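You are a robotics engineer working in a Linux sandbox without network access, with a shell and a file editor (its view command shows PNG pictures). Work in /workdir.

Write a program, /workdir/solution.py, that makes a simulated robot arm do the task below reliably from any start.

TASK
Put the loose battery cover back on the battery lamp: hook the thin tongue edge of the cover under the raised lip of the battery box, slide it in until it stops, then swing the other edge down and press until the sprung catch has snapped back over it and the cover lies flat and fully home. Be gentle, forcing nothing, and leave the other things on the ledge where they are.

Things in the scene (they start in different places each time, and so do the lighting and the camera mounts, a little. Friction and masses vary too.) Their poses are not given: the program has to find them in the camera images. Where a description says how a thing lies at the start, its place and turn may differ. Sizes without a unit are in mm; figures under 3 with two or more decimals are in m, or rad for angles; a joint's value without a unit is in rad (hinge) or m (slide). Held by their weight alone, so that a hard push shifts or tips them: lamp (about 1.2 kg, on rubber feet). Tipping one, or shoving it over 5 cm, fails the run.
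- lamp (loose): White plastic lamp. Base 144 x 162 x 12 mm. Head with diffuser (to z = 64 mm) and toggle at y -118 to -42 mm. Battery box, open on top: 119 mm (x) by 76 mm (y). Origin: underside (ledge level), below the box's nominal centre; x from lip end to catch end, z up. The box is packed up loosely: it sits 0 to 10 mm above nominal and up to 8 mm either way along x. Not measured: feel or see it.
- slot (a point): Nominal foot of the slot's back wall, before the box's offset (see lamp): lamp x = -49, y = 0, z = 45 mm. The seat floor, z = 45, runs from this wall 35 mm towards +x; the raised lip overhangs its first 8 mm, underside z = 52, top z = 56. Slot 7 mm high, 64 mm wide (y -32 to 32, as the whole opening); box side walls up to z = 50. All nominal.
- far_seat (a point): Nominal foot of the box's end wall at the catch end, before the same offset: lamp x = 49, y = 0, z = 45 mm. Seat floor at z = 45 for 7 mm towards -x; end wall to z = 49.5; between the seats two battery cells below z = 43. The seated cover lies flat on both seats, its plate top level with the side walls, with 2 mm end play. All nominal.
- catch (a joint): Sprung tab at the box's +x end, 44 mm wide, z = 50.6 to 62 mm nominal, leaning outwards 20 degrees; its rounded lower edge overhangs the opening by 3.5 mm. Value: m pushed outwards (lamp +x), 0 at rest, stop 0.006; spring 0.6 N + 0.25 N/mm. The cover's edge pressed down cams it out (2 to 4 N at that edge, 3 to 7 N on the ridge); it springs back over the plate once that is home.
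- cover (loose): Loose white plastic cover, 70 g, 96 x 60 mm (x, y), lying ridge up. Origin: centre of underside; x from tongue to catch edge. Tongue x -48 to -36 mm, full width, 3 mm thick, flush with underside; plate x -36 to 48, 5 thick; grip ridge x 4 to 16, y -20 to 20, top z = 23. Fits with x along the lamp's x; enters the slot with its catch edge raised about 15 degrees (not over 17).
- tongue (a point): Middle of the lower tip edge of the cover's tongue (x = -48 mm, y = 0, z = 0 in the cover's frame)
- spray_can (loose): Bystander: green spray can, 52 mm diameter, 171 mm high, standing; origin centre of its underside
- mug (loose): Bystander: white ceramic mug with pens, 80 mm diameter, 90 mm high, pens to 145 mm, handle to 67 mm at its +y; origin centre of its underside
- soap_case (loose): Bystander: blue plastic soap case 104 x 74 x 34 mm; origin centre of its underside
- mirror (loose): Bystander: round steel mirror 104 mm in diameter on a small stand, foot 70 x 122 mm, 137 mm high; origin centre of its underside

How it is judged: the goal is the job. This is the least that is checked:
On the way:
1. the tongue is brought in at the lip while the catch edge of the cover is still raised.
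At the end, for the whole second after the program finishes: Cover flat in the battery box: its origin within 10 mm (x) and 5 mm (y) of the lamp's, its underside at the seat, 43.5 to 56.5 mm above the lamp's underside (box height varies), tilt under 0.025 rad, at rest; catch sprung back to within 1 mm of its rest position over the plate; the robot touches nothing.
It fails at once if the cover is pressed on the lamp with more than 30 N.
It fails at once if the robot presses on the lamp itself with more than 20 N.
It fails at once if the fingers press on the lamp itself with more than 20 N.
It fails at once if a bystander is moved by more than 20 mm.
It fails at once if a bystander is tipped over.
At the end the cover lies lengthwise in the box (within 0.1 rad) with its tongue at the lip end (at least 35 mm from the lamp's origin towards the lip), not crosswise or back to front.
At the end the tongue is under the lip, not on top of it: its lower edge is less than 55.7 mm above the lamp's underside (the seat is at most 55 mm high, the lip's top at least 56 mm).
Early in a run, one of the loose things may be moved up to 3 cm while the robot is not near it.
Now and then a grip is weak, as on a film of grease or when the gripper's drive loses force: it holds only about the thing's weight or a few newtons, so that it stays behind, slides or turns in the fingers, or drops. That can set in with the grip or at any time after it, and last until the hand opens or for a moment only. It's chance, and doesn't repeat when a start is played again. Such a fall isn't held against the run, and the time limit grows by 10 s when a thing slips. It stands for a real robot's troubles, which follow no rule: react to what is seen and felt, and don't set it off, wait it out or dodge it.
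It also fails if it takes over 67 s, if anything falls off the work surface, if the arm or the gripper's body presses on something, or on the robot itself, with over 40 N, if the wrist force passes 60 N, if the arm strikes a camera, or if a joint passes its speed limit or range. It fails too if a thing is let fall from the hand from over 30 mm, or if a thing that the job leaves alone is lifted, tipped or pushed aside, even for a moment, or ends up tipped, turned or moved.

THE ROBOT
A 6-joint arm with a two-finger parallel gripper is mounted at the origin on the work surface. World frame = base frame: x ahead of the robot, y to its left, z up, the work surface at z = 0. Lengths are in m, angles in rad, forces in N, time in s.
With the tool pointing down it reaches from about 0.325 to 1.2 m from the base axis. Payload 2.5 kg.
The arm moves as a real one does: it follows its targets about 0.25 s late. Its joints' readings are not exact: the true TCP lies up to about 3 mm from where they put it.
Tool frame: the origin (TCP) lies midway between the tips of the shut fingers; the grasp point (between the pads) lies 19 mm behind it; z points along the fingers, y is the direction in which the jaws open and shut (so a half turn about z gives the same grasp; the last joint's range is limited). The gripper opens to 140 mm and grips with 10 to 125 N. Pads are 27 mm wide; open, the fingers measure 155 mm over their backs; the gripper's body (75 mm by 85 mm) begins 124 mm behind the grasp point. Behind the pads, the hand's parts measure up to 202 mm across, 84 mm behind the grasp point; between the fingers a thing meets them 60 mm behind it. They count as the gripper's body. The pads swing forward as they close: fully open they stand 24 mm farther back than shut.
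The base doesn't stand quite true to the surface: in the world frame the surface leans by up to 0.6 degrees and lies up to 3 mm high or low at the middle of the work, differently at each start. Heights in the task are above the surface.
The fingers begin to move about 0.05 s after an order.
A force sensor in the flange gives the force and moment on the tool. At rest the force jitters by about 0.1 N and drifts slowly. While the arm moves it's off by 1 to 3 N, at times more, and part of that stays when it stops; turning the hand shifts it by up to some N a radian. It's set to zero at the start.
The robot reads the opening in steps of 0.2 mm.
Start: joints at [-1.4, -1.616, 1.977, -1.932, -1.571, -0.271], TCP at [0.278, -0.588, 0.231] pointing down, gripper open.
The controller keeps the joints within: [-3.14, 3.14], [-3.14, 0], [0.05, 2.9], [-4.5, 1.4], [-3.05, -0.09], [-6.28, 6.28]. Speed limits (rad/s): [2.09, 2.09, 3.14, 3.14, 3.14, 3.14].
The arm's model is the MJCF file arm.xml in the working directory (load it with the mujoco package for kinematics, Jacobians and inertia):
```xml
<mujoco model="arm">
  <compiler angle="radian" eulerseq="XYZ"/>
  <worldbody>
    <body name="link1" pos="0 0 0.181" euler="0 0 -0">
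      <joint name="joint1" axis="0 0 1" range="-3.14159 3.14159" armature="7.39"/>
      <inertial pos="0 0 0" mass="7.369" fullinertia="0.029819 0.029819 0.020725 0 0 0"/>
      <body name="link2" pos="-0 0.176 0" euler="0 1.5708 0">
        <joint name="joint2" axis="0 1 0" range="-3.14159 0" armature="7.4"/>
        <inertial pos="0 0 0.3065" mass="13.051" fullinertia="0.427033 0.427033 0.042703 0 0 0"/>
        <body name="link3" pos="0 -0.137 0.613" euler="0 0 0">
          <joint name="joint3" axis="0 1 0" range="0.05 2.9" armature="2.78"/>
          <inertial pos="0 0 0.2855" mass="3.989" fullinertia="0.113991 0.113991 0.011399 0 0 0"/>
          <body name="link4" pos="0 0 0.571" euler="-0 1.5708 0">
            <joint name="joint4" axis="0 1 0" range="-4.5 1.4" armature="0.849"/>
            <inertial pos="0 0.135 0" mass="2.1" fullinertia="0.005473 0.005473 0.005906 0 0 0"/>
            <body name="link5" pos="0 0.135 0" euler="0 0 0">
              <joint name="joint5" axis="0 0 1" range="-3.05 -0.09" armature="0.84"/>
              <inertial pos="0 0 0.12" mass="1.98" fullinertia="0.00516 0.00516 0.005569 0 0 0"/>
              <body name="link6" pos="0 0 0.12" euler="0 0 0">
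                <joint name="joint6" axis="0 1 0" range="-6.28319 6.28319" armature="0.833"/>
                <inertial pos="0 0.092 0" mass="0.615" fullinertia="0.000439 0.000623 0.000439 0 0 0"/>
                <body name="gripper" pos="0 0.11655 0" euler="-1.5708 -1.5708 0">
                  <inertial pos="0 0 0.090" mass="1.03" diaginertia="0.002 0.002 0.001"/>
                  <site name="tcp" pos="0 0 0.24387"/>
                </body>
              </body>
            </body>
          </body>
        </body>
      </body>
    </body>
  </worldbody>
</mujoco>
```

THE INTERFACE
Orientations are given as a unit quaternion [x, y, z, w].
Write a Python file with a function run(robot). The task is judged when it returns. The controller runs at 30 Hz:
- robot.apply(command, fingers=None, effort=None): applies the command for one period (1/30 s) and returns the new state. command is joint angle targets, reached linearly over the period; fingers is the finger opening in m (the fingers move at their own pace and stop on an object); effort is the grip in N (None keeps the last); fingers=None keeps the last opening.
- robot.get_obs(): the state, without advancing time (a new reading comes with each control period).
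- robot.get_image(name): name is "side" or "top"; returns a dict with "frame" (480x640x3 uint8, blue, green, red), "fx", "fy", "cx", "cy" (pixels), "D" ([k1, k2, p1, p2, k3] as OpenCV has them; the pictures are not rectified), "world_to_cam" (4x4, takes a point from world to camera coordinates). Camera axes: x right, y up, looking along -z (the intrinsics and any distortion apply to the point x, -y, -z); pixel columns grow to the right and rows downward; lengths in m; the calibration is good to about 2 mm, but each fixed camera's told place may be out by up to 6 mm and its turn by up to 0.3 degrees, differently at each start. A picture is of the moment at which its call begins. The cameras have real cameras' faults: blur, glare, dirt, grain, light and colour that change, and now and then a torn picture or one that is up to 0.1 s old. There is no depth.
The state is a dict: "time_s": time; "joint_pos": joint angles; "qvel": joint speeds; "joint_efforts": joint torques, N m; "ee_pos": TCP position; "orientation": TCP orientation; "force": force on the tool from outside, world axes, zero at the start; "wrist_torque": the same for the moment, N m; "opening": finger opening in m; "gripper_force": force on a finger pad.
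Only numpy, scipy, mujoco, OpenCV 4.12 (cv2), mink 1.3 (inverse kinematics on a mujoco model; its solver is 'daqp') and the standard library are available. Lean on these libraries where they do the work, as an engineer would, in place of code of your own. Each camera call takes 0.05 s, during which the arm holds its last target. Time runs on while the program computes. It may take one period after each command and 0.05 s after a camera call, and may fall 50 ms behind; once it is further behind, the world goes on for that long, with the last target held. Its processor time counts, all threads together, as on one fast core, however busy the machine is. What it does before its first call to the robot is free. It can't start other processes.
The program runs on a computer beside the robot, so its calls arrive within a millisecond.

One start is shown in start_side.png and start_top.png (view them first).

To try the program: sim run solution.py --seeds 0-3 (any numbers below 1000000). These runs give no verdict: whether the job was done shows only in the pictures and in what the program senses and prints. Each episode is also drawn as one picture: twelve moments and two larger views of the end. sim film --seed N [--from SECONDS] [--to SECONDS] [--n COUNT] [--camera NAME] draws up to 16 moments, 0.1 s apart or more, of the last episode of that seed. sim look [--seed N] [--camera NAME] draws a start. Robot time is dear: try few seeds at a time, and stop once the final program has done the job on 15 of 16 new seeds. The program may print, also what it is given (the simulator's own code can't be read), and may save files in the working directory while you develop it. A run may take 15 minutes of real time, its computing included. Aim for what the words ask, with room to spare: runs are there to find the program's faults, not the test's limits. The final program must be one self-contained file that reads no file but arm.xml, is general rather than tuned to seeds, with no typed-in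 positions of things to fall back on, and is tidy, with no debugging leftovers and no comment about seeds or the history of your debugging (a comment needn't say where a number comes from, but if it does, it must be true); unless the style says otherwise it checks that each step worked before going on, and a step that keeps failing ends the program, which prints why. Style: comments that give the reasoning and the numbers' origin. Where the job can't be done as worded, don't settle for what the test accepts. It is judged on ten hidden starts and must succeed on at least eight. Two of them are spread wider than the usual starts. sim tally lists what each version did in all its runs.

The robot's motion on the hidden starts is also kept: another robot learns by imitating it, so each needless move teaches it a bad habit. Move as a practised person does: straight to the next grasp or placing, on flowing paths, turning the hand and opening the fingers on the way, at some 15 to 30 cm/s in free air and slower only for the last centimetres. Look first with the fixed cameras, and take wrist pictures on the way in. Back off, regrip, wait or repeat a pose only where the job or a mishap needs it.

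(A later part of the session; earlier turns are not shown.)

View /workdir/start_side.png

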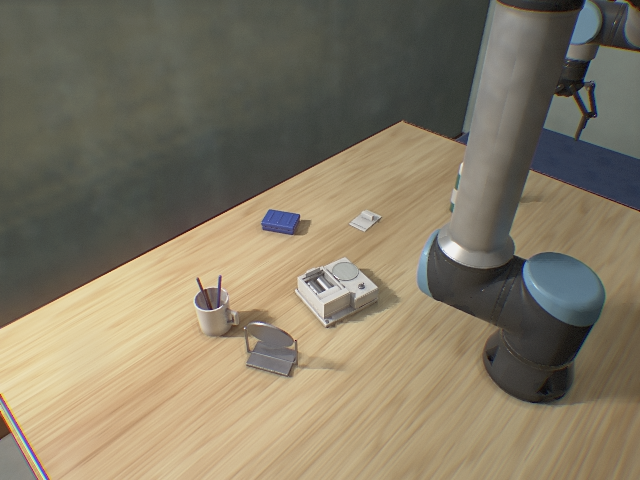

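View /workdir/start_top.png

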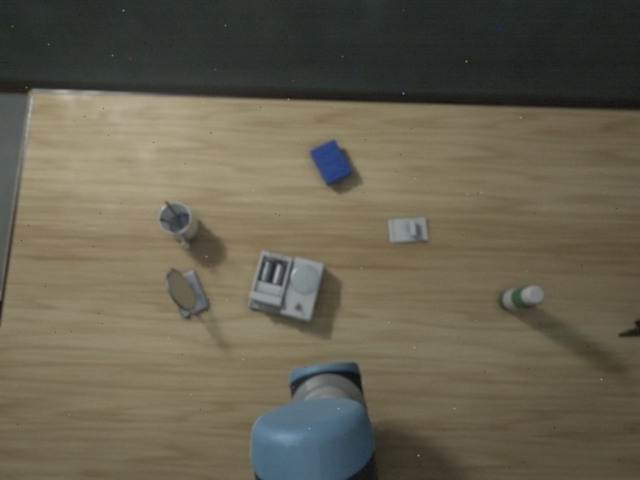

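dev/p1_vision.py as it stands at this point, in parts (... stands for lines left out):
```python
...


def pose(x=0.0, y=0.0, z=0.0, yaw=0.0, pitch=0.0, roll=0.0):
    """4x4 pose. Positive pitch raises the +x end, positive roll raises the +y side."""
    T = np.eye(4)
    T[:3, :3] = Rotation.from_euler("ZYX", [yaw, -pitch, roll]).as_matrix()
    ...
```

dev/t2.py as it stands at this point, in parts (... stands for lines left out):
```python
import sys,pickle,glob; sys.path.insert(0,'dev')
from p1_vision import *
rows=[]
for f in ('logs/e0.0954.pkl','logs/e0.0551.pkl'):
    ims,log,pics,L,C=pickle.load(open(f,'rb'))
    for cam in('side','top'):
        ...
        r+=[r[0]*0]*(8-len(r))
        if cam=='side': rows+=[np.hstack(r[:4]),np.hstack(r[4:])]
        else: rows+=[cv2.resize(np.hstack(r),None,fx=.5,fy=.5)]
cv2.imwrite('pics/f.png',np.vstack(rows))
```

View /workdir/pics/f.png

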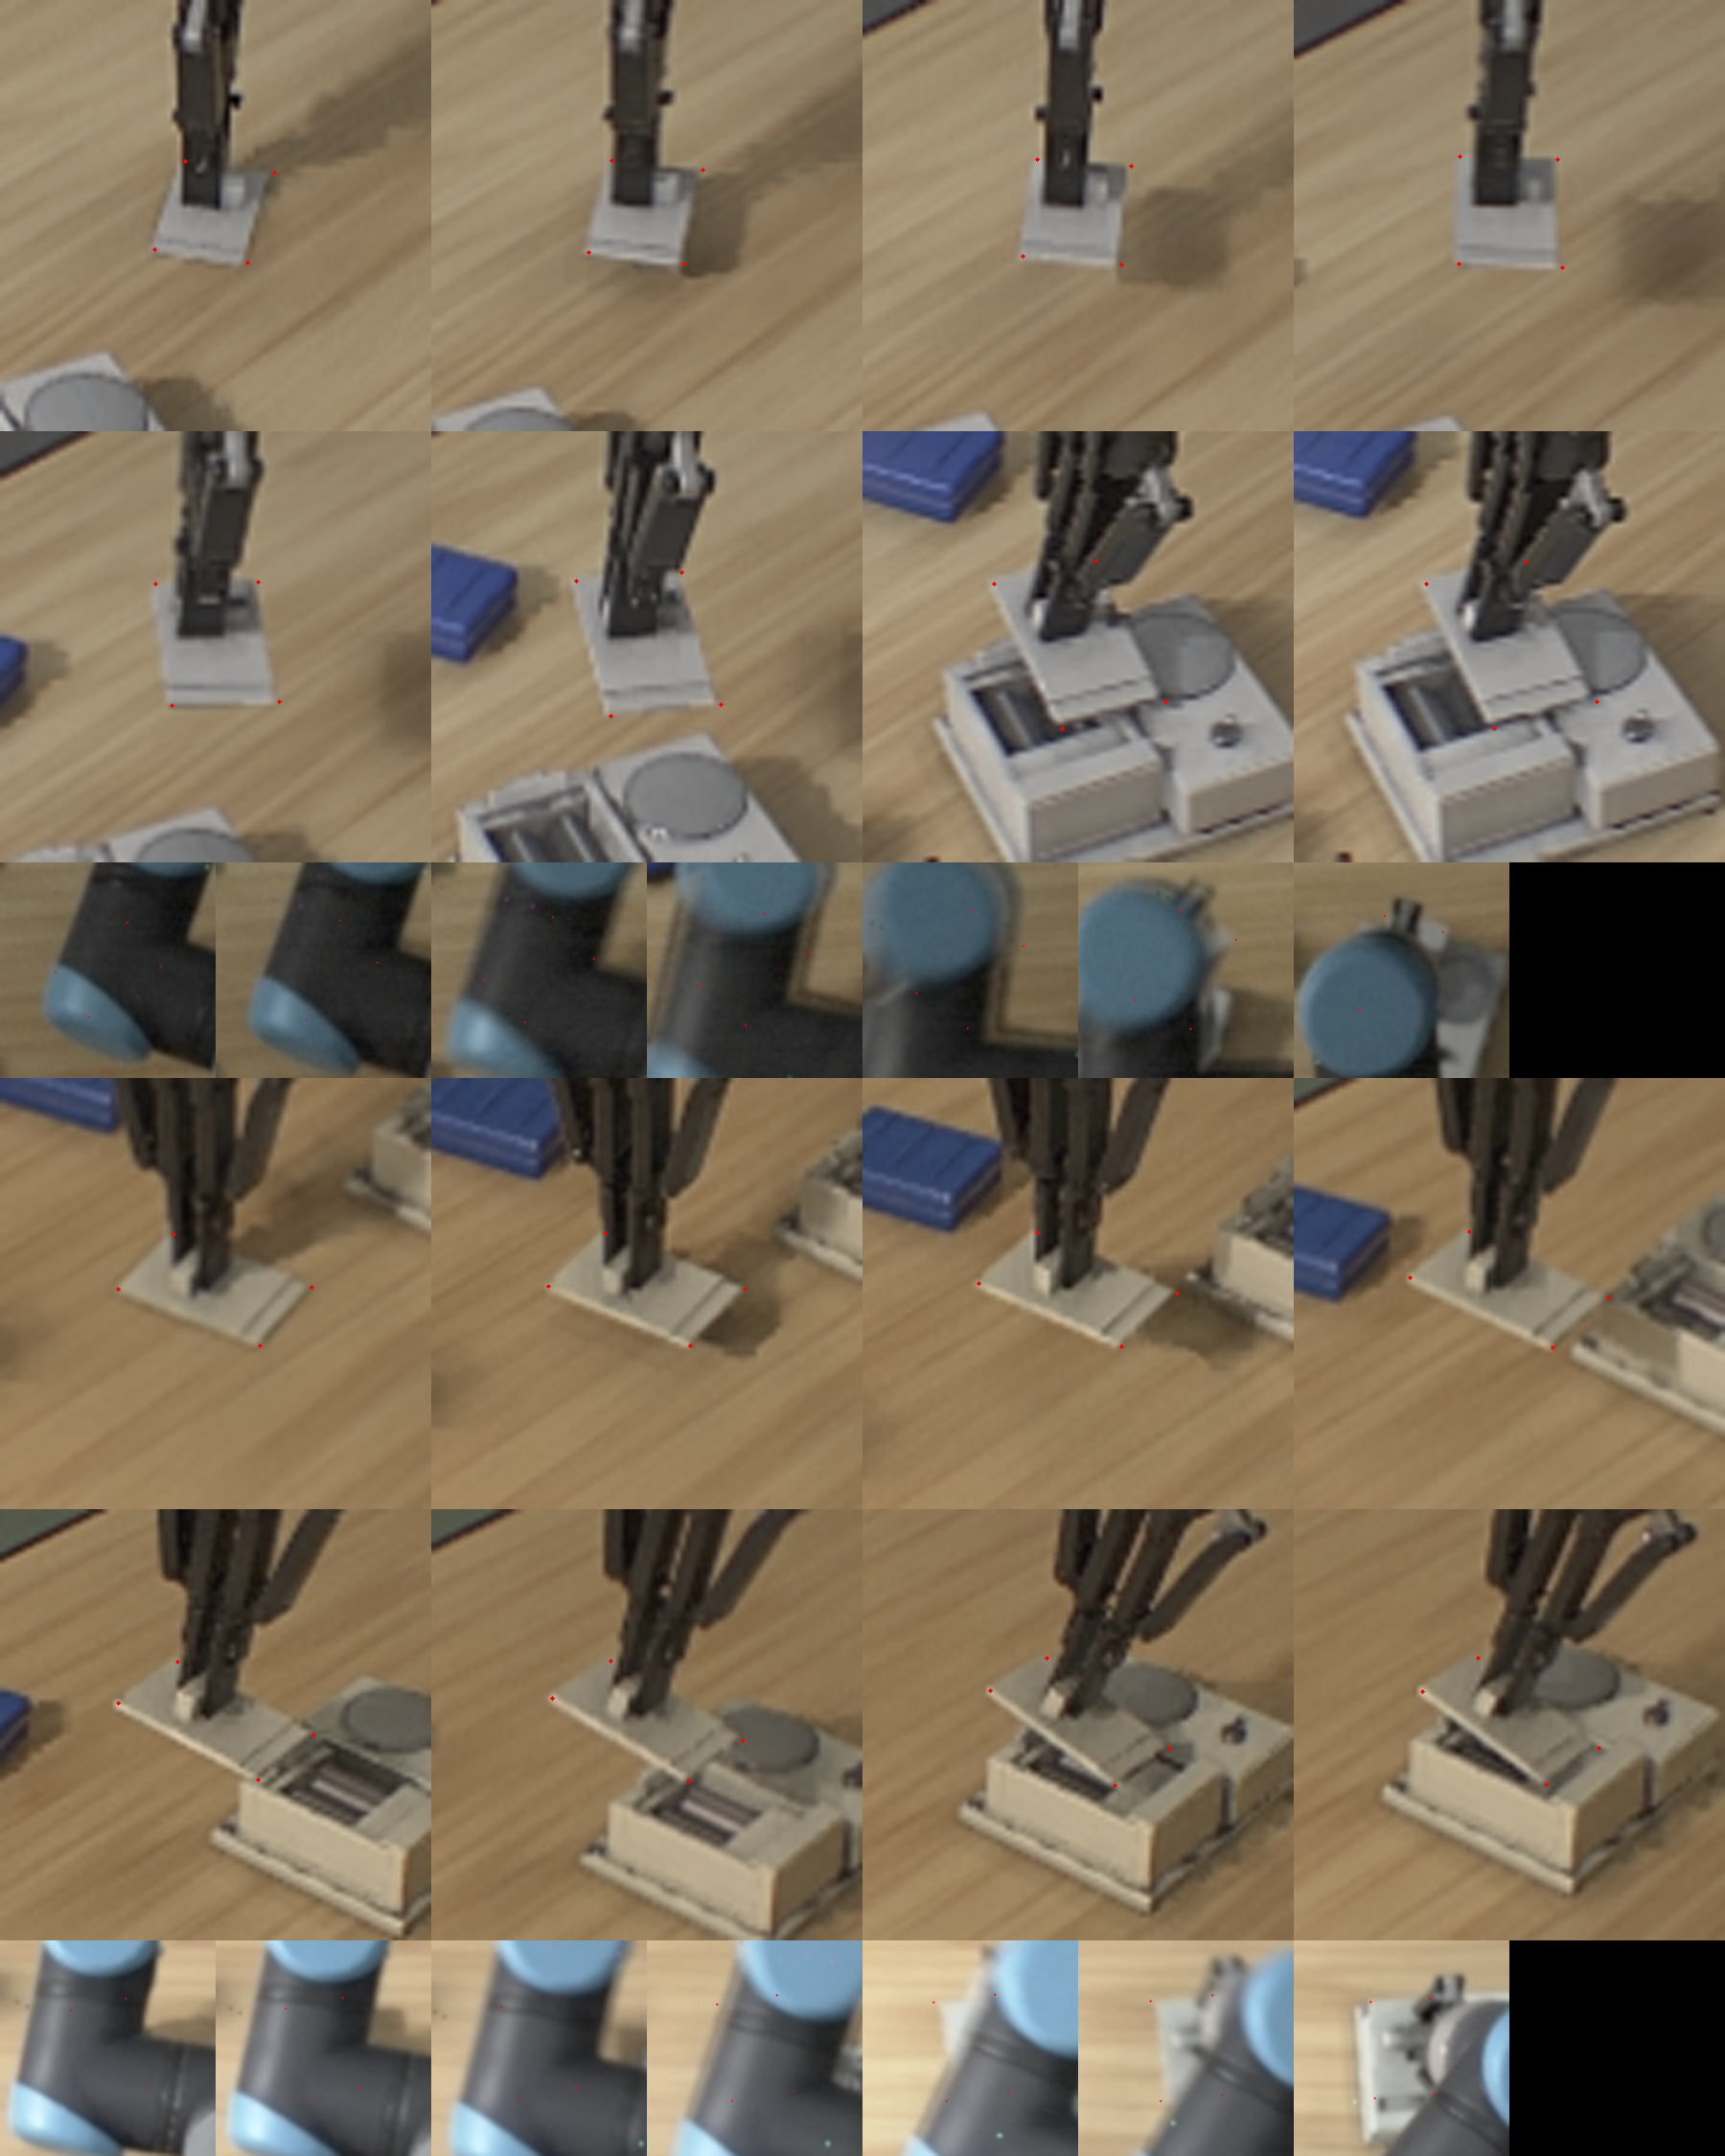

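```bash
cd /workdir; sim film --seed 2 --from 5.6 --to 8.0 --n 16 --camera side
```

```bash
cd /workdir; cat > dev/p1.py <<'E'
"""Put the battery cover back on the lamp.

The fixed cameras may each be a centimetre out, while the cover has 2 mm to spare on either side. So the
pictures bring the cover to within a few millimetres, and the rest is felt: one corner of the tongue is
set on the seat, slid to the side wall, levelled, slid under the lip to the stop, and the far edge is
swung down and pressed home. Lengths are in m and angles in rad; sizes of parts are from the task
description unless a comment says otherwise.
"""
import time
from collections import deque, namedtuple

import cv2
import mink
import mujoco
import numpy as np
from scipy.optimize import least_squares
from scipy.spatial.transform import Rotation

cv2.setNumThreads(1)  # the processor time of all threads counts, so more threads gain nothing
MM = 1e-3
DEG = np.pi / 180
X, Y, Z, YAW, PITCH, ROLL = range(6)


class Mishap(Exception):
    """A step did not work; the text says how."""


def pose(x=0.0, y=0.0, z=0.0, yaw=0.0, pitch=0.0, roll=0.0):
    """4x4 pose. Positive pitch raises the +x end, positive roll raises the +y side."""
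    T = np.eye(4)
    T[:3, :3] = Rotation.from_euler("ZYX", [yaw, -pitch, roll]).as_matrix()
    T[:3, 3] = x, y, z
    return T


def coordinates(T):
    """The six numbers from which pose() makes T."""
    return np.r_[T[:3, 3], Rotation.from_matrix(T[:3, :3]).as_euler("ZYX") * [1, -1, 1]]


def place(T, points):
    return np.asarray(points) @ T[:3, :3].T + T[:3, 3]


def wrap(angle):
    return (angle + np.pi) % (2 * np.pi) - np.pi


# ---------------------------------------------------------------------------------------------- shapes
# A solid is a list of upright prisms, written in mm. Faces with the same name share a colour. "Loose"
# parts can shift against the rest: the battery box on the lamp, the fingers on the cover.

Part = namedtuple("Part", "name top outline z loose")


def block(name, x, y, z, top=None, loose=False):
    outline = np.array([[x[0], y[0]], [x[1], y[0]], [x[1], y[1]], [x[0], y[1]]])
    return Part(name, top or name, outline * MM, np.array(z) * MM, loose)


def disc(name, x, y, radius, z):
    a = np.arange(16) * np.pi / 8
    outline = np.c_[x + radius * np.cos(a), y + radius * np.sin(a)]
    return Part(name, name + " top", outline * MM, np.array(z) * MM, False)


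# The head's outline, diffuser and toggle were measured in the cameras' pictures. The cells are drawn as
# narrow strips, so that a glint along a cell gets a colour of its own and does not pull at the pose.
LAMP = [
    block("base", (-72, 72), (-119, 42), (3, 12)),
    block("white", (-70, 70), (-117, -44), (12, 47)),
    disc("diffuser", 22, -81, 36, (47, 50)),
    disc("toggle", -45, -82, 6, (47, 52)),
    block("white", (-61, 58), (-38, 38), (12, 45), loose=True),
    *[block(f"cells {y}", (-14, 42), (y, y + 8), (45, 45), loose=True) for y in range(-32, 32, 8)],
    block("white", (-41, 58), (32, 38), (45, 50), loose=True),
    block("wall", (-41, 58), (-38, -32), (45, 50), "white", loose=True),
    block("end wall", (49, 58), (-32, 32), (45, 49.5), loose=True),
    block("white", (-61, -41), (-38, 38), (45, 56), loose=True),
    block("catch", (47, 52), (-22, 22), (50.6, 62), loose=True),
]
# The step behind the tongue shows as a dark line, and the ridge shades the plate beside it.
COVER = [
    block("plate", (-48, -38), (-30, 30), (0, 3)),
    block("plate", (-38, -36), (-30, 30), (0, 3), "step"),
    block("plate", (-36, 48), (-30, 30), (0, 5)),
    block("plate", (-5, 4), (-24, 24), (5, 5), "shade a"),
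    block("plate", (16, 28), (-24, 24), (5, 5), "shade b"),
    block("ridge", (4, 16), (-20, 20), (5, 23), "plate"),
]
HELD_COVER = COVER + [
    block("finger", (-4, 4), (-13.5, 13.5), (6.5, 55), loose=True),
    block("finger", (16, 24), (-13.5, 13.5), (6.5, 55), loose=True),
]
SEAT = 45 * MM  # nominal height of the seat floor
PLATE = 5 * MM  # thickness of the cover's plate
GRIP = pose(10 * MM, 0, 6.5 * MM)  # fingertips in the cover's frame: astride the ridge, just off the plate


def corners_of(solid):
    return np.vstack([np.c_[part.outline, np.full(len(part.outline), z)] for part in solid for z in part.z])


def visible_faces(solid, eye):
    """The faces turned to the eye, far ones first, each as (colour name, corners, loose)."""
    low = np.array([[*part.outline.min(0), part.z[0]] for part in solid])
    high = np.array([[*part.outline.max(0), part.z[1]] for part in solid])
    # A part is behind another if a plane parts them and the eye is on the other's side of it.
    apart = high[:, None] <= low[None] + 1e-9
    behind = ((apart & (eye > high)[:, None]) | (apart.transpose(1, 0, 2) & (eye < low)[:, None])).any(2)
    behind &= ~behind.T
    left, faces = list(range(len(solid))), []
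    while left:
        name, top, outline, (z0, z1), loose = solid[left.pop(np.argmin(behind[np.ix_(left, left)].sum(0)))]
        for i, (a, b) in enumerate(zip(outline, np.roll(outline, -1, 0))):
            if z1 > z0 and (eye[0] - a[0]) * (b[1] - a[1]) > (eye[1] - a[1]) * (b[0] - a[0]):
                corners = np.array([[*a, z0], [*b, z0], [*b, z1], [*a, z1]])
                faces.append(((name, i if len(outline) == 4 else 0), corners, loose))
        faces.append((top, np.c_[outline, np.full(len(outline), z1)], loose))
    return faces


# A model turns parameters into the solid's pose and a function that moves its loose corners.

def lamp_model(p):
    """x, y, yaw, and the box's offset along and up. Raising the box leaves its foot on the base."""
    return pose(p[0], p[1], 0, p[2]), lambda c: c + [p[3], 0, 0] + np.outer(c[:, Z] > 20 * MM, [0, 0, p[4]])


def cover_model(p):
    """x, y, yaw."""
    return pose(p[0], p[1], 0, p[2]), lambda c: c


# -------------------------------------------------------------------------------------------- pictures
# Long computations are generators that yield every few milliseconds, so they can run while the arm moves.

CELL = 5 * MM  # plan views span the part of the surface that the arm reaches and the top camera sees
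GRID_X, GRID_Y = np.meshgrid(np.arange(0.25, 1.0, CELL), np.arange(-0.55, 0.55, CELL))
BLUR = {"top": 1.2, "side": 0.6}  # pixels, judged from the pictures


class View:
    """A camera's picture, divided by the local colour of the wood so that the lighting drops out.

    `bright` is 1 on bare wood. `white` (blue less red) is 0 on wood, lit or shaded, and high on plastic.
    `clear` is 0 where the arm is in the way.
    """

    def __init__(self, name, shots, arm, earlier=None):
        self.name, self.hand = name, arm.hand
        T = np.diag([1.0, -1.0, -1.0]) @ np.asarray(shots[0]["world_to_cam"])[:3]
        self.R, self.t = T[:, :3], T[:, 3]
        self.eye = -self.R.T @ self.t
        self.focal = np.array([shots[0]["fx"], shots[0]["fy"]])
        self.centre = np.array([shots[0]["cx"], shots[0]["cy"]])
        self.D = np.asarray(shots[0]["D"], float)
        frame = shots[0]["frame"]
        if len(shots) == 3:  # the median of three drops grain and a torn picture
            b, c = shots[1]["frame"], shots[2]["frame"]
            frame = np.maximum(np.minimum(frame, b), np.minimum(np.maximum(frame, b), c))
        self.clear = np.ones(frame.shape[:2], np.uint8)
        self.clear = self.clear_of(arm)
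        small = cv2.resize(frame, None, fx=1 / 8, fy=1 / 8, interpolation=cv2.INTER_AREA)
        if earlier is not None:
            small = np.where(self.clear[4::8, 4::8, None], small, earlier.wood)
        self.wood = cv2.medianBlur(small, 21)
        relative = frame / cv2.resize(self.wood.astype(np.float32) + 2, frame.shape[1::-1])
        mix = np.float32([[1 / 3, 1 / 3, 1 / 3], [2, 0, -2], [0, 0, 1]])
        self.bright, self.white, self.red = cv2.split(cv2.transform(relative, mix))

    def project(self, points):
        c = points @ self.R.T + self.t
        n = c[..., :2] / c[..., 2:]
        r2 = (n * n).sum(-1, keepdims=True)
        # The tangential terms are left out: they amount to less than a tenth of a pixel.
        return n * (1 + r2 * (self.D[0] + r2 * (self.D[1] + r2 * self.D[4]))) * self.focal + self.centre

    def sample(self, image, points):
        uv = self.project(points).astype(np.float32)
        return cv2.remap(image, uv, None, cv2.INTER_LINEAR, borderMode=cv2.BORDER_REPLICATE)

    def plan(self, image, z):
        """The picture as a map of the plane at height z."""
        return self.sample(image, np.dstack([GRID_X, GRID_Y, np.full_like(GRID_X, z)]))

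    def silhouette(self, points, grow=0):
        mask = np.zeros_like(self.clear)
        cv2.fillConvexPoly(mask, cv2.convexHull(np.round(self.project(points)).astype(np.int32)), 1)
        return (cv2.dilate if grow >= 0 else cv2.erode)(mask, np.ones((2 * abs(grow) + 1,) * 2, np.uint8))

    def clear_of(self, arm):
        """1 where the arm, as it stands now, leaves this camera's view free (the fingertips apart)."""
        clear = 1 - self.silhouette(arm.linkage)
        depth = (arm.spine @ self.R.T + self.t)[:, Z]
        for point, d in zip(arm.spine[depth > 0.2], depth[depth > 0.2]):
            n = (self.R @ point + self.t)[:2] / d
            cv2.circle(clear, np.int32(n * self.focal + self.centre), int(0.07 * self.focal[0] / d), 0, -1)
        return clear


class Patch:
    """Draws a solid over its part of a picture, giving each face the colour that fits the picture best."""

    FINE = 3  # subpixels per pixel
    SECTORS = 12  # the ground round the solid is coloured in sectors, which take up its shadow

    def __init__(self, view, solid, T, margin, clear):
        self.view = view
        faces = visible_faces(solid, (view.eye - T[:3, 3]) @ T[:3, :3])
        names = {}
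        self.labels = [names.setdefault(name, len(names) + self.SECTORS) for name, _, _ in faces]
        self.count = len(names) + self.SECTORS
        self.ends = np.cumsum([0] + [len(corners) for _, corners, _ in faces])
        self.corners = np.vstack([corners for _, corners, _ in faces])
        self.loose = np.concatenate([np.full((len(corners), 1), loose) for _, corners, loose in faces])
        uv = view.project(place(T, self.corners))
        self.origin = np.floor(uv.min(0) - margin).astype(int)
        self.w, self.h = np.ceil(uv.max(0) + margin).astype(int) - self.origin
        at = np.ix_(np.clip(self.origin[1] + np.arange(self.h), 0, clear.shape[0] - 1),
                    np.clip(self.origin[0] + np.arange(self.w), 0, clear.shape[1] - 1))
        self.data = np.c_[view.bright[at].ravel(), view.white[at].ravel()]
        self.clear = clear[at].ravel()
        y, x = np.mgrid[:self.h * self.FINE, :self.w * self.FINE]
        self.slots = (y // self.FINE * self.w + x // self.FINE).ravel() * self.count
        turn = np.arctan2(y - y.mean(), x - x.mean()) / (2 * np.pi)
        self.ground = (np.floor(turn * self.SECTORS) % self.SECTORS).astype(np.uint8)

    def draw(self, T, shift):
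        uv = self.view.project(place(T, np.where(self.loose, shift(self.corners), self.corners)))
        uv = np.round(((uv - self.origin + 0.5) * self.FINE - 0.5) * 16).astype(np.int32)
        labels = self.ground.copy()
        for label, a, b in zip(self.labels, self.ends, self.ends[1:]):
            cv2.fillConvexPoly(labels, uv[a:b], label, shift=4)
        return labels

    def colour(self, labels):
        """Choose the colours, playing down pixels that fit badly. False if too little is in view."""
        share = np.bincount(self.slots + labels.ravel(), minlength=self.w * self.h * self.count)
        share = share.astype(np.float32).reshape(self.h, self.w, -1) / self.FINE ** 2
        inside = (share[..., :self.SECTORS].sum(2) < 0.5).astype(np.uint8)
        near = cv2.dilate(inside, cv2.getStructuringElement(cv2.MORPH_ELLIPSE, (9, 9))).ravel()
        self.used = np.flatnonzero(near & self.clear)
        if len(self.used) <= 0.35 * near.sum():
            return False
        self.share = cv2.GaussianBlur(share, (0, 0), BLUR[self.view.name]).reshape(-1, self.count)[self.used]
        data = self.data[self.used] - self.data[self.used].mean(0)
        self.weight = np.ones(len(data), np.float32)
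        for _ in range(2):
            colours = self.solve(data)
            self.rest = data - self.share @ colours
            error = (self.rest ** 2).sum(1)
            self.noise = 3 * np.median(error) + 1e-4
            self.weight = 1 / (1 + error / self.noise)
        self.palette = np.zeros((1, 256, 2), np.float32)
        self.palette[0, :self.count] = colours
        self.explained = 1 - error.sum() / (data ** 2).sum()
        return True

    def solve(self, values):
        weighted = self.share.T * self.weight
        return np.linalg.solve(weighted @ self.share + 0.3 * np.eye(self.count), weighted @ values)

    def paint(self, labels):
        image = cv2.LUT(cv2.merge([labels, labels]), self.palette)
        image = cv2.resize(image, (self.w, self.h), interpolation=cv2.INTER_AREA)
        return cv2.GaussianBlur(image, (0, 0), BLUR[self.view.name]).reshape(-1, 2)[self.used]


Fit = namedtuple("Fit", "p sigma explained view")


def fit(view, solid, model, start, unit, spread, clear=None, strides=(4, 4, 3, 2, 1.5, 1, 1)):
    """Adjust a model's parameters until its drawing matches the picture; None if it is hidden.

    Gauss-Newton, coarse to fine. A `unit` of each parameter moves the drawing by about a millimetre, and
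    `spread` says how many units the start may be out.
    """
    unit, prior = np.asarray(unit), np.diag(1 / np.asarray(spread, float) ** 2)
    patch = Patch(view, solid, model(start)[0], 5 + 2 * strides[0], view.clear if clear is None else clear)
    d = np.zeros(len(unit))
    for stride in strides:
        yield
        if not patch.colour(patch.draw(*model(start + d * unit))):
            return None
        slopes = []
        for step in np.eye(len(unit)) * stride:
            yield
            ahead, back = (patch.paint(patch.draw(*model(start + (d + s) * unit))) for s in (step, -step))
            slopes.append((ahead - back) / (2 * stride))
        J = np.stack(slopes, -1).reshape(len(patch.used), -1)
        J = (J - patch.share @ patch.solve(J)).reshape(-1, len(unit))  # what recolouring can't imitate
        W = J.T * np.repeat(patch.weight, 2) / (10 * patch.noise)  # some ten neighbouring pixels err together
        H = W @ J + prior
        # Playing down misfits shortens the steps while the drawing is far off, so those are stretched.
        d = d + np.linalg.solve(H, W @ patch.rest.ravel() - prior @ d) * (1.5 if stride > 1 else 1)
    return Fit(start + d * unit, np.sqrt(np.diag(np.linalg.inv(H))) * unit, patch.explained, view)


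def soft_box(u, v, x, y):
    """1 inside a rectangle given in mm and 0 outside, with edges as soft as the top camera's."""
    def ramp(s, ends):
        return np.clip(np.minimum(s - ends[0], ends[1] - s) / 7 + 0.5, 0, 1)
    return ramp(u, x) * ramp(v, y)


def rectangle_scores(plan, half_length, half_width, angles):
    """How like a light rectangle on a darker ground a plan view is (-1 to 1), by angle and place."""
    radius = np.hypot(half_length, half_width) + 12
    n = round(radius * MM / CELL)
    y, x = np.mgrid[-n:n + 1, -n:n + 1] * CELL / MM
    window = (np.hypot(x, y) <= radius).astype(np.float32)
    window /= window.sum()
    variance = cv2.filter2D(plan * plan, -1, window) - cv2.filter2D(plan, -1, window) ** 2
    spread = np.sqrt(np.abs(variance) + 0.03 ** 2)  # the floor keeps wood grain from scoring
    scores = []
    for a in angles:
        yield
        t = soft_box(x * np.cos(a) + y * np.sin(a), y * np.cos(a) - x * np.sin(a),
                     (-half_length, half_length), (-half_width, half_width))
        t -= (t * window).sum()
        scores.append(cv2.filter2D(plan, -1, np.float32(t * window / np.sqrt((t * t * window).sum()))) / spread)
    return np.array(scores)


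def peak(scores, angles):
    k, i, j = np.unravel_index(scores.argmax(), scores.shape)
    return np.array([GRID_X[i, j], GRID_Y[i, j], angles[k]]), scores[k, i, j]


def ridge_evidence(view, T):
    """Positive if a cover at T has its bright ridge top and dark tongue step where they belong."""
    def level(x, z, half_width):
        line = np.c_[np.full(9, x), np.linspace(-half_width, half_width, 9), np.full(9, z)] * MM
        return view.sample(view.bright, place(T, line)[None]).mean()
    ridge = level(10, 23, 14) - (level(0, 23, 14) + level(20, 23, 14)) / 2
    step = (level(-42, 4, 22) + level(-31, 5, 22)) / 2 - level(-36.5, 4, 22)
    return ridge + step


def fit_held_cover(view, grip, clear):
    """Fit cover and fingers together. The parameters are how far the camera misplaces both (across and
    up the picture), and the fingers' y, z and roll on the cover, relative to GRIP."""
    start = np.r_[0, 0, coordinates(np.linalg.inv(GRIP) @ grip)[[Y, Z, ROLL]]]

    def model(p):
        fingers = GRIP @ pose(0, p[2], p[3], 0, 0, p[4]) @ np.linalg.inv(GRIP)
        T = pose(*(p[:2] @ view.R[:2])) @ view.hand @ np.linalg.inv(fingers @ GRIP)
        return T, lambda c: place(fingers, c)

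    found = yield from fit(view, HELD_COVER, model, start, [MM, MM, MM, MM, 1.5 * DEG], [9, 9, 6, 4, 4], clear)
    return found, found and model(found.p)[0]
E
cat > dev/p2.py <<'E'


# ------------------------------------------------------------------------------------------------- arm

PERIOD = 1 / 30
SHUTTER = 0.05  # a camera call holds the arm's target this long
NEXT_PERIOD = object()  # yielded by a background job that has nothing to do for now


def finish(job):
    """Run a generator to its end at once and return its result."""
    try:
        while True:
            next(job)
    except StopIteration as end:
        return end.value


class Arm:
    """Steers a chosen point of the hand in a chosen frame, and lets a job think and look in between.

    The hand's frame is at the TCP, with z up the fingers and x along the jaws' travel, so that it lines
    up with the frame of a cover held by its ridge.
    """

    def __init__(self, robot):
        self.robot = robot
        self.model = mujoco.MjModel.from_xml_path("arm.xml")
        self.data = mujoco.MjData(self.model)
        self.ik = mink.Configuration(self.model)
        self.task = mink.FrameTask("tcp", "site", position_cost=1.0, orientation_cost=1.0)
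        self.limits = [mink.ConfigurationLimit(self.model)]
        self.tool = np.array([[0, 1, 0, 0], [1, 0, 0, 0], [0, 0, -1, 0], [0, 0, 0, 1.0]])
        self.forces = deque(maxlen=12)
        self.fingers = self.effort = self.job = self.wanted = self.shot = None
        self.read(robot.get_obs())
        self.ik.update(np.asarray(self.obs["joint_pos"]))
        self.frame, self.point, self.aim = np.eye(4), np.eye(4), coordinates(self.hand)

    def read(self, obs):
        self.obs = obs
        self.forces.append(np.array(obs["force"]))
        tcp = np.eye(4)
        tcp[:3, :3], tcp[:3, 3] = Rotation.from_quat(obs["orientation"]).as_matrix(), obs["ee_pos"]
        self.hand = tcp @ self.tool.T

    @property
    def spine(self):
        """Points along the middle of the links, from the base to the gripper's body."""
        self.data.qpos[:] = self.obs["joint_pos"]
        mujoco.mj_kinematics(self.model, self.data)
        origins, axes = self.data.xpos, self.data.xmat.reshape(-1, 3, 3)
        elbow = origins[2] + 0.613 * axes[2][:, Z]  # the upper arm's length in arm.xml
        knots = [*origins[:3], elbow, *origins[3:], place(self.hand, [0, 0, 0.19])]
        return np.vstack([np.linspace(a, b, 2 + int(np.linalg.norm(b - a) / 0.04)) for a, b in zip(knots, knots[1:])])

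    @property
    def linkage(self):
        """Corners of a hull round the fingers' links, from 35 mm above the tips (sizes from pictures)."""
        half = self.obs["opening"] / 2
        levels = (half + 0.018, 0.018, 0.035), (half + 0.065, 0.022, 0.09), (half + 0.065, 0.04, 0.16)
        return place(self.hand, [[i * x, j * y, z] for x, y, z in levels for i in (-1, 1) for j in (-1, 1)])

    def steer(self, frame, point):
        """From now on `aim` is the pose in `frame` of the frame in which the hand's pose is `point`."""
        target = self.frame @ pose(*self.aim) @ self.point
        self.frame, self.point = frame, point
        self.aim = coordinates(np.linalg.inv(frame) @ target @ np.linalg.inv(point))

    def swap_jaws(self):
        """Turn the hand's frame by half a turn: the same grasp with the jaws' roles exchanged."""
        self.steer(np.eye(4), np.eye(4))
        self.aim = coordinates(pose(*self.aim) @ pose(yaw=np.pi))
        self.tool = pose(yaw=np.pi) @ self.tool
        self.hand = self.hand @ pose(yaw=np.pi)

    @property
    def at(self):
        """Where the steered point really is."""
        return coordinates(np.linalg.inv(self.frame) @ self.hand @ np.linalg.inv(self.point))

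    @property
    def dt(self):
        """How far along a path the next target should be. The time that a picture takes is made up half
        before it and half after, which keeps the motion even."""
        return PERIOD + SHUTTER / 2 * ((self.wanted is not None) + (self.shot is not None))

    def force(self, samples=2):
        """The latest force, in the steering frame's axes."""
        return np.mean(list(self.forces)[-samples:], 0) @ self.frame[:3, :3]

    def force_before(self):
        """The force 0.2 to 0.4 s ago. The sensor's zero wanders, so a touch shows against this."""
        return np.mean(list(self.forces)[:6], 0) @ self.frame[:3, :3]

    def step(self):
        """Send `aim` for one period, then take the picture the job wants, or let it think."""
        self.task.set_target(mink.SE3.from_matrix(self.frame @ pose(*self.aim) @ self.point @ self.tool))
        for _ in range(2):
            velocity = mink.solve_ik(self.ik, [self.task], 1.0, "daqp", damping=1e-9, limits=self.limits)
            self.ik.integrate_inplace(velocity, 1.0)
        self.read(self.robot.apply(self.ik.q.copy(), self.fingers, self.effort))
        self.shot = self.wanted and self.robot.get_image(self.wanted)
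        self.wanted = None
        deadline = time.process_time() + 0.5 * PERIOD  # the other half is for the job's last slice and the IK
        while self.job and self.wanted is None and time.process_time() < deadline:
            request = next(self.job, StopIteration)
            if request is NEXT_PERIOD:
                break
            if request is StopIteration:
                self.job = None
            else:
                self.wanted = request

    def start(self, job):
        """Run a generator in the background. When it yields a camera's name, it resumes with `shot` set."""
        self.job, self.wanted = job, None

    def wait(self, seconds):
        for _ in range(round(seconds / PERIOD)):
            self.step()

    def travel(self, controls, turn=(0.0, 0.8), end_speed=0.004, check=None):
        """Follow a Bezier curve from `aim` at up to 0.28 m/s, slowing to `end_speed` at its end.

        controls() gives the curve's further control points, the last of them a full pose. It is asked
        again each period, so the goal can follow what the cameras see. The hand turns during the part of
        the curve given by `turn`.
        """
        start, points = self.aim.copy(), None
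        u = np.linspace(0, 1, 81)
        blend = np.clip((u - turn[0]) / (turn[1] - turn[0]), 0, 1)[:, None]
        blend = blend * blend * (3 - 2 * blend)
        done, speed, drift = 0.0, 0.0, 0.0
        while True:
            dt, latest = self.dt, np.array([np.r_[p[:3], controls_end[3:]] for controls_end in [controls()] and [] for p in []])
E
python - <<'E'
s=open('/workdir/dev/p2.py').read()
i=s.index("        done, speed, drift = 0.0")
s=s[:i]+'''        done, speed = 0.0, 0.0
        while True:
            dt, latest = self.dt, np.array(controls())
            if points is None:
                points = eased = latest
            eased = eased + (latest - eased) * 0.35  # two stages, so that a new goal is taken up smoothly
            points = points + (eased - points) * 0.35
            curve = np.tile(np.vstack([start, points])[:, None, :3], (1, len(u), 1))
            while len(curve) > 1:
                curve = curve[:-1] + (curve[1:] - curve[:-1]) * u[:, None]
            path = np.c_[curve[0], start[3:] + (points[-1, 3:] - start[3:]) * blend]
            # A radian counts as 0.14 m, which keeps the wrist under 2 rad/s, two thirds of its limit.
            steps = np.linalg.norm(np.diff(path, axis=0) * [1, 1, 1, 0.14, 0.14, 0.14], axis=1)
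            length = np.r_[0, np.cumsum(steps + 1e-9)]
            gone = np.interp(done, u, length)
            left = length[-1] - gone
            speed = min(speed + 0.7 * dt, 0.28, end_speed + min(left / 0.2, np.sqrt(2 * 0.5 * left)))
            done = np.interp(gone + speed * dt, length, u)
            self.aim = np.array([np.interp(done, u, column) for column in path.T])
            self.step()
            if check:
                check()
            if done == 1 and np.abs(latest - points)[-1, :3].max() < MM:
                return

    def glide(self, goal, seconds, check=None):
        """A short, smooth, straight move."""
        start = self.aim.copy()
        for u in np.linspace(0, 1, round(seconds / PERIOD) + 1)[1:]:
            self.aim = start + (goal - start) * u * u * (3 - 2 * u)
            self.step()
            if check:
                check()

    def feel(self, axis, speed, limit, threshold, each=None):
        """Creep along an axis until something pushes back by `threshold` N. Returns the coordinate at
        which that happened, with the target drawn back to it, or None if `limit` is reached first."""
        sign = np.sign(speed)
        while sign * (limit - self.at[axis]) > 0:
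            self.aim[axis] += speed * self.dt
            self.step()
            if sign * (self.force_before() - self.force())[axis] > threshold:
                self.aim[axis] = self.at[axis]
                return self.aim[axis]
            if each:
                each()
        self.aim[axis] = limit
        return None
'''
open('/workdir/dev/p2.py','w').write(s)
E
cat dev/p1.py dev/p2.py > dev/lib.py
cat > dev/t3.py <<'E'
import sys,pickle,glob; sys.path.insert(0,'dev')
import lib
from lib import *
np.set_printoptions(precision=1,suppress=True,linewidth=200)
class Fake:
    def __init__(s,o): s.o=o
    def get_obs(s): return s.o
rows=[]
for f in ('logs/e0.0954.pkl','logs/e0.0551.pkl'):
    ims,log,pics,L,C=pickle.load(open(f,'rb'))
    A=Arm(Fake(log[0][3])); v0=View('side',ims['side'],A); r=[]
    for tag,n,H,o,im in pics:
        if n!='side' or tag=='go': continue
        A.read(o); A.hand=H; v=View(n,[im],A,v0); t=time.time()
        clear=v.clear&((1-v.silhouette(place(lamp_model(L)[0],corners_of(LAMP)),3))|v.silhouette(place(H@np.linalg.inv(GRIP),corners_of(COVER)),-3))
        F,T=finish(fit_held_cover(v,GRIP,clear)); U=np.array([MM]*4+[DEG])
        print(F and (F.p/U,F.sigma/U,round(float(F.explained),2),round(time.time()-t,3)))
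        fr=im['frame'].copy(); fr[...,2]=np.where(clear,fr[...,2],255); c=v.project(H[:3,3])
        a=cv2.resize(cv2.getRectSubPix(fr,(90,90),tuple(c)),None,fx=5,fy=5,interpolation=cv2.INTER_CUBIC)
        if F:
          G=GRIP@pose(0,F.p[2],F.p[3],0,0,F.p[4])@np.linalg.inv(GRIP)
          for p in v.project(np.vstack([place(T,corners_of(COVER[:1]+COVER[2:3]+COVER[5:])),place(T@G,corners_of(HELD_COVER[-2:]))])): cv2.circle(a,np.int32((p-c+45)*5),2,(0,255,0),-1)
        r.append(a)
    rows+=[np.hstack(r[:4]),np.hstack(r[4:])]
    r=[]
    for tag,n,H,o,im in pics[4:10:1][:4]:
        A.read(o); A.hand=H; v=View(n,[im],A); fr=im['frame'].copy(); fr[...,2]=np.where(v.clear,fr[...,2],255); r.append(cv2.resize(fr,(450,338)))
    rows.append(np.hstack(r))
cv2.imwrite('pics/f.png',np.vstack(rows))
E
export OMP_NUM_THREADS=1 OPENBLAS_NUM_THREADS=1; python dev/t3.py; ls -t pics | head -3
```

View /workdir/pics/f.png

```text
picture: /workdir/pics/part_0_2.png
```

```text
(array([-7.9, -2.8,  4.7,  3.7, -0.2]), array([0.9, 0.9, 1.1, 1.2, 1.4]), 0.93, 0.06)
(array([-8.6, -2.8,  5.7,  3. ,  0.4]), array([0.9, 0.9, 1. , 1.4, 1.6]), 0.91, 0.052)
(array([-7.5, -2.3,  4.7,  2.6,  0.1]), array([0.8, 0.8, 0.9, 1.2, 1.5]), 0.92, 0.044)
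(array([-5.4, -3. ,  3. ,  3. , -1. ]), array([1.4, 0.9, 1.5, 1.1, 1.3]), 0.88, 0.046)
(array([-3.1,  0.7,  0.5, -1.2, -2.5]), array([1.4, 0.6, 1.5, 1. , 1. ]), 0.85, 0.054)
(array([-7. , -2.6,  4.5,  1.8, -0.5]), array([0.7, 0.7, 0.8, 1. , 1.1]), 0.93, 0.056)
(array([-5.8, -3.1,  4.7,  1.2,  2.4]), array([0.7, 1. , 1. , 1.6, 2.8]), 0.91, 0.054)
None
(array([ 0.9, -3.4, -5.4, -0. ,  2. ]), array([0.6, 0.9, 1.2, 1.3, 1. ]), 0.88, 0.056)
(array([ 0.8, -4.8, -2.9,  2. , -1. ]), array([0.6, 1.1, 1.1, 1.4, 1. ]), 0.9, 0.054)
(array([ 1.6, -4.3, -4.6,  0.7, -0.8]), array([0.7, 1. , 1.1, 1.3, 0.9]), 0.89, 0.056)
(array([ 1.4, -3.3, -5.1, -0.6, -1. ]), array([0.7, 1. , 1.2, 1.2, 1. ]), 0.9, 0.054)
(array([ 1.2, -3.9, -4.6,  0.2, -0.3]), array([0.9, 1.1, 1.4, 1.4, 1. ]), 0.9, 0.056)
(array([ 1.8, -4.2, -4.8, -0.1,  0.5]), array([1. , 1.3, 1.6, 1.5, 1.8]), 0.89, 0.053)
None
None
f.png
part_0_2.png
film_14_3.png
```

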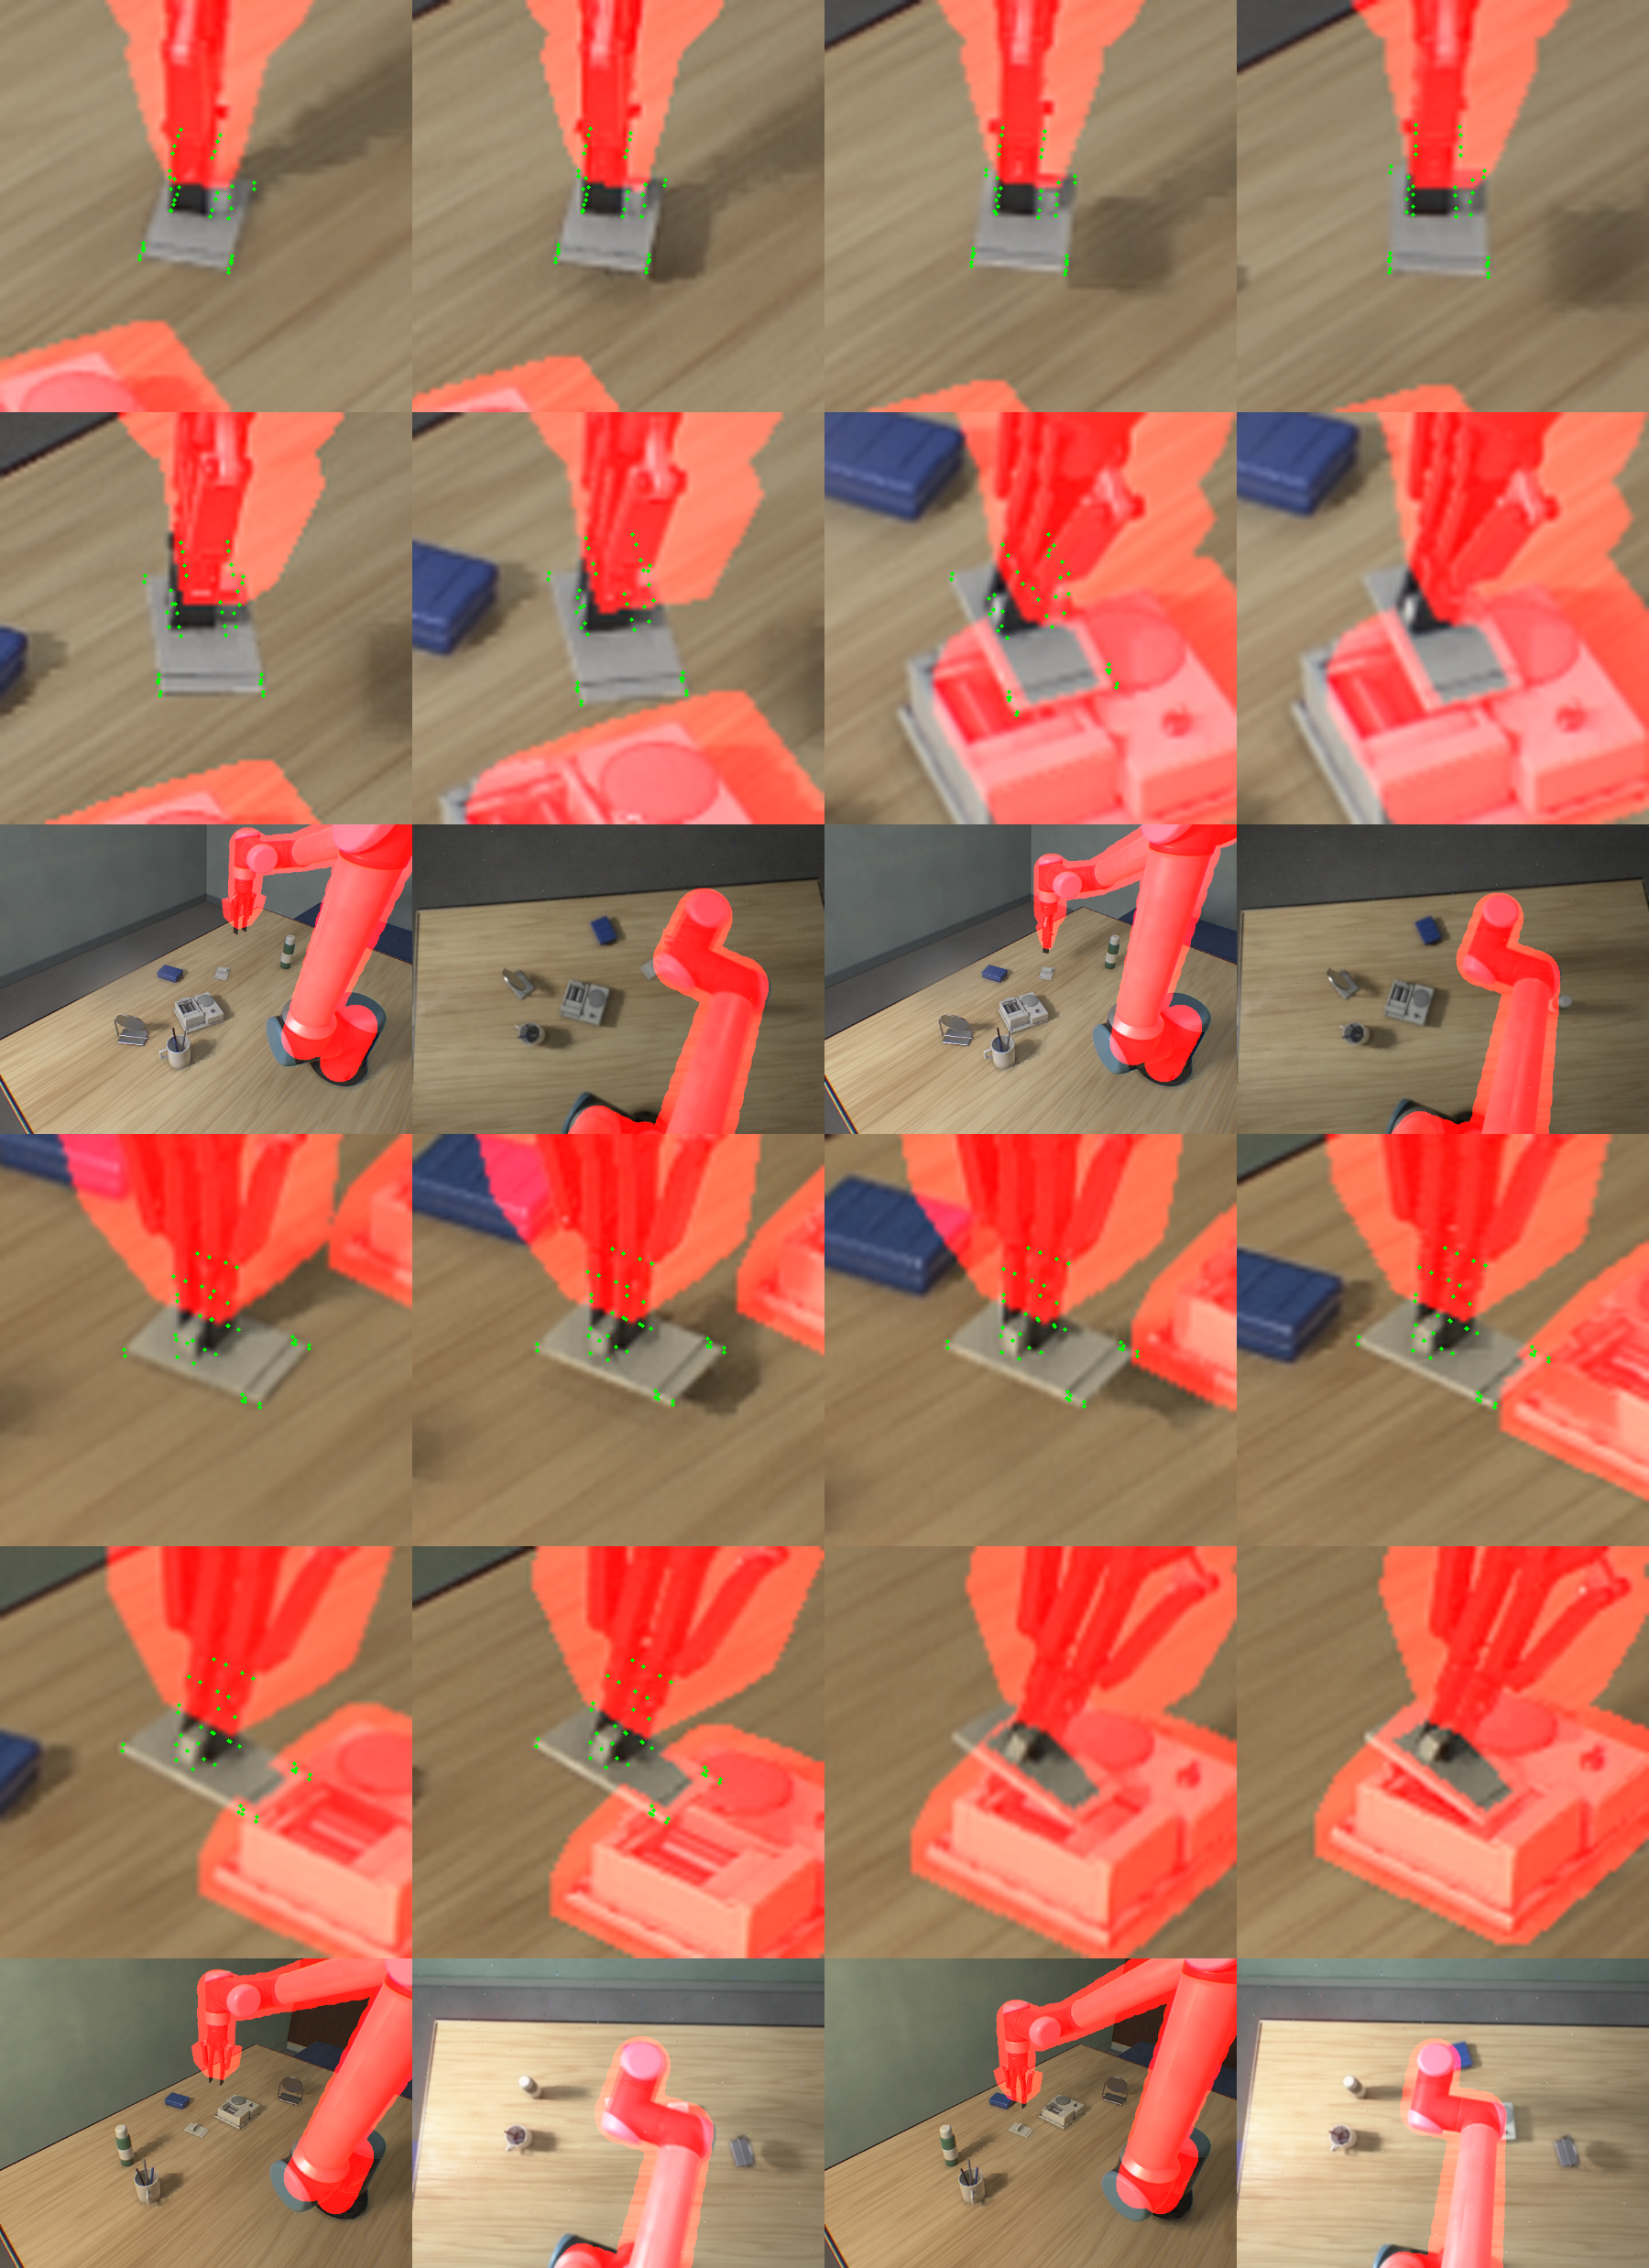

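View /workdir/pics/part_0_2.png

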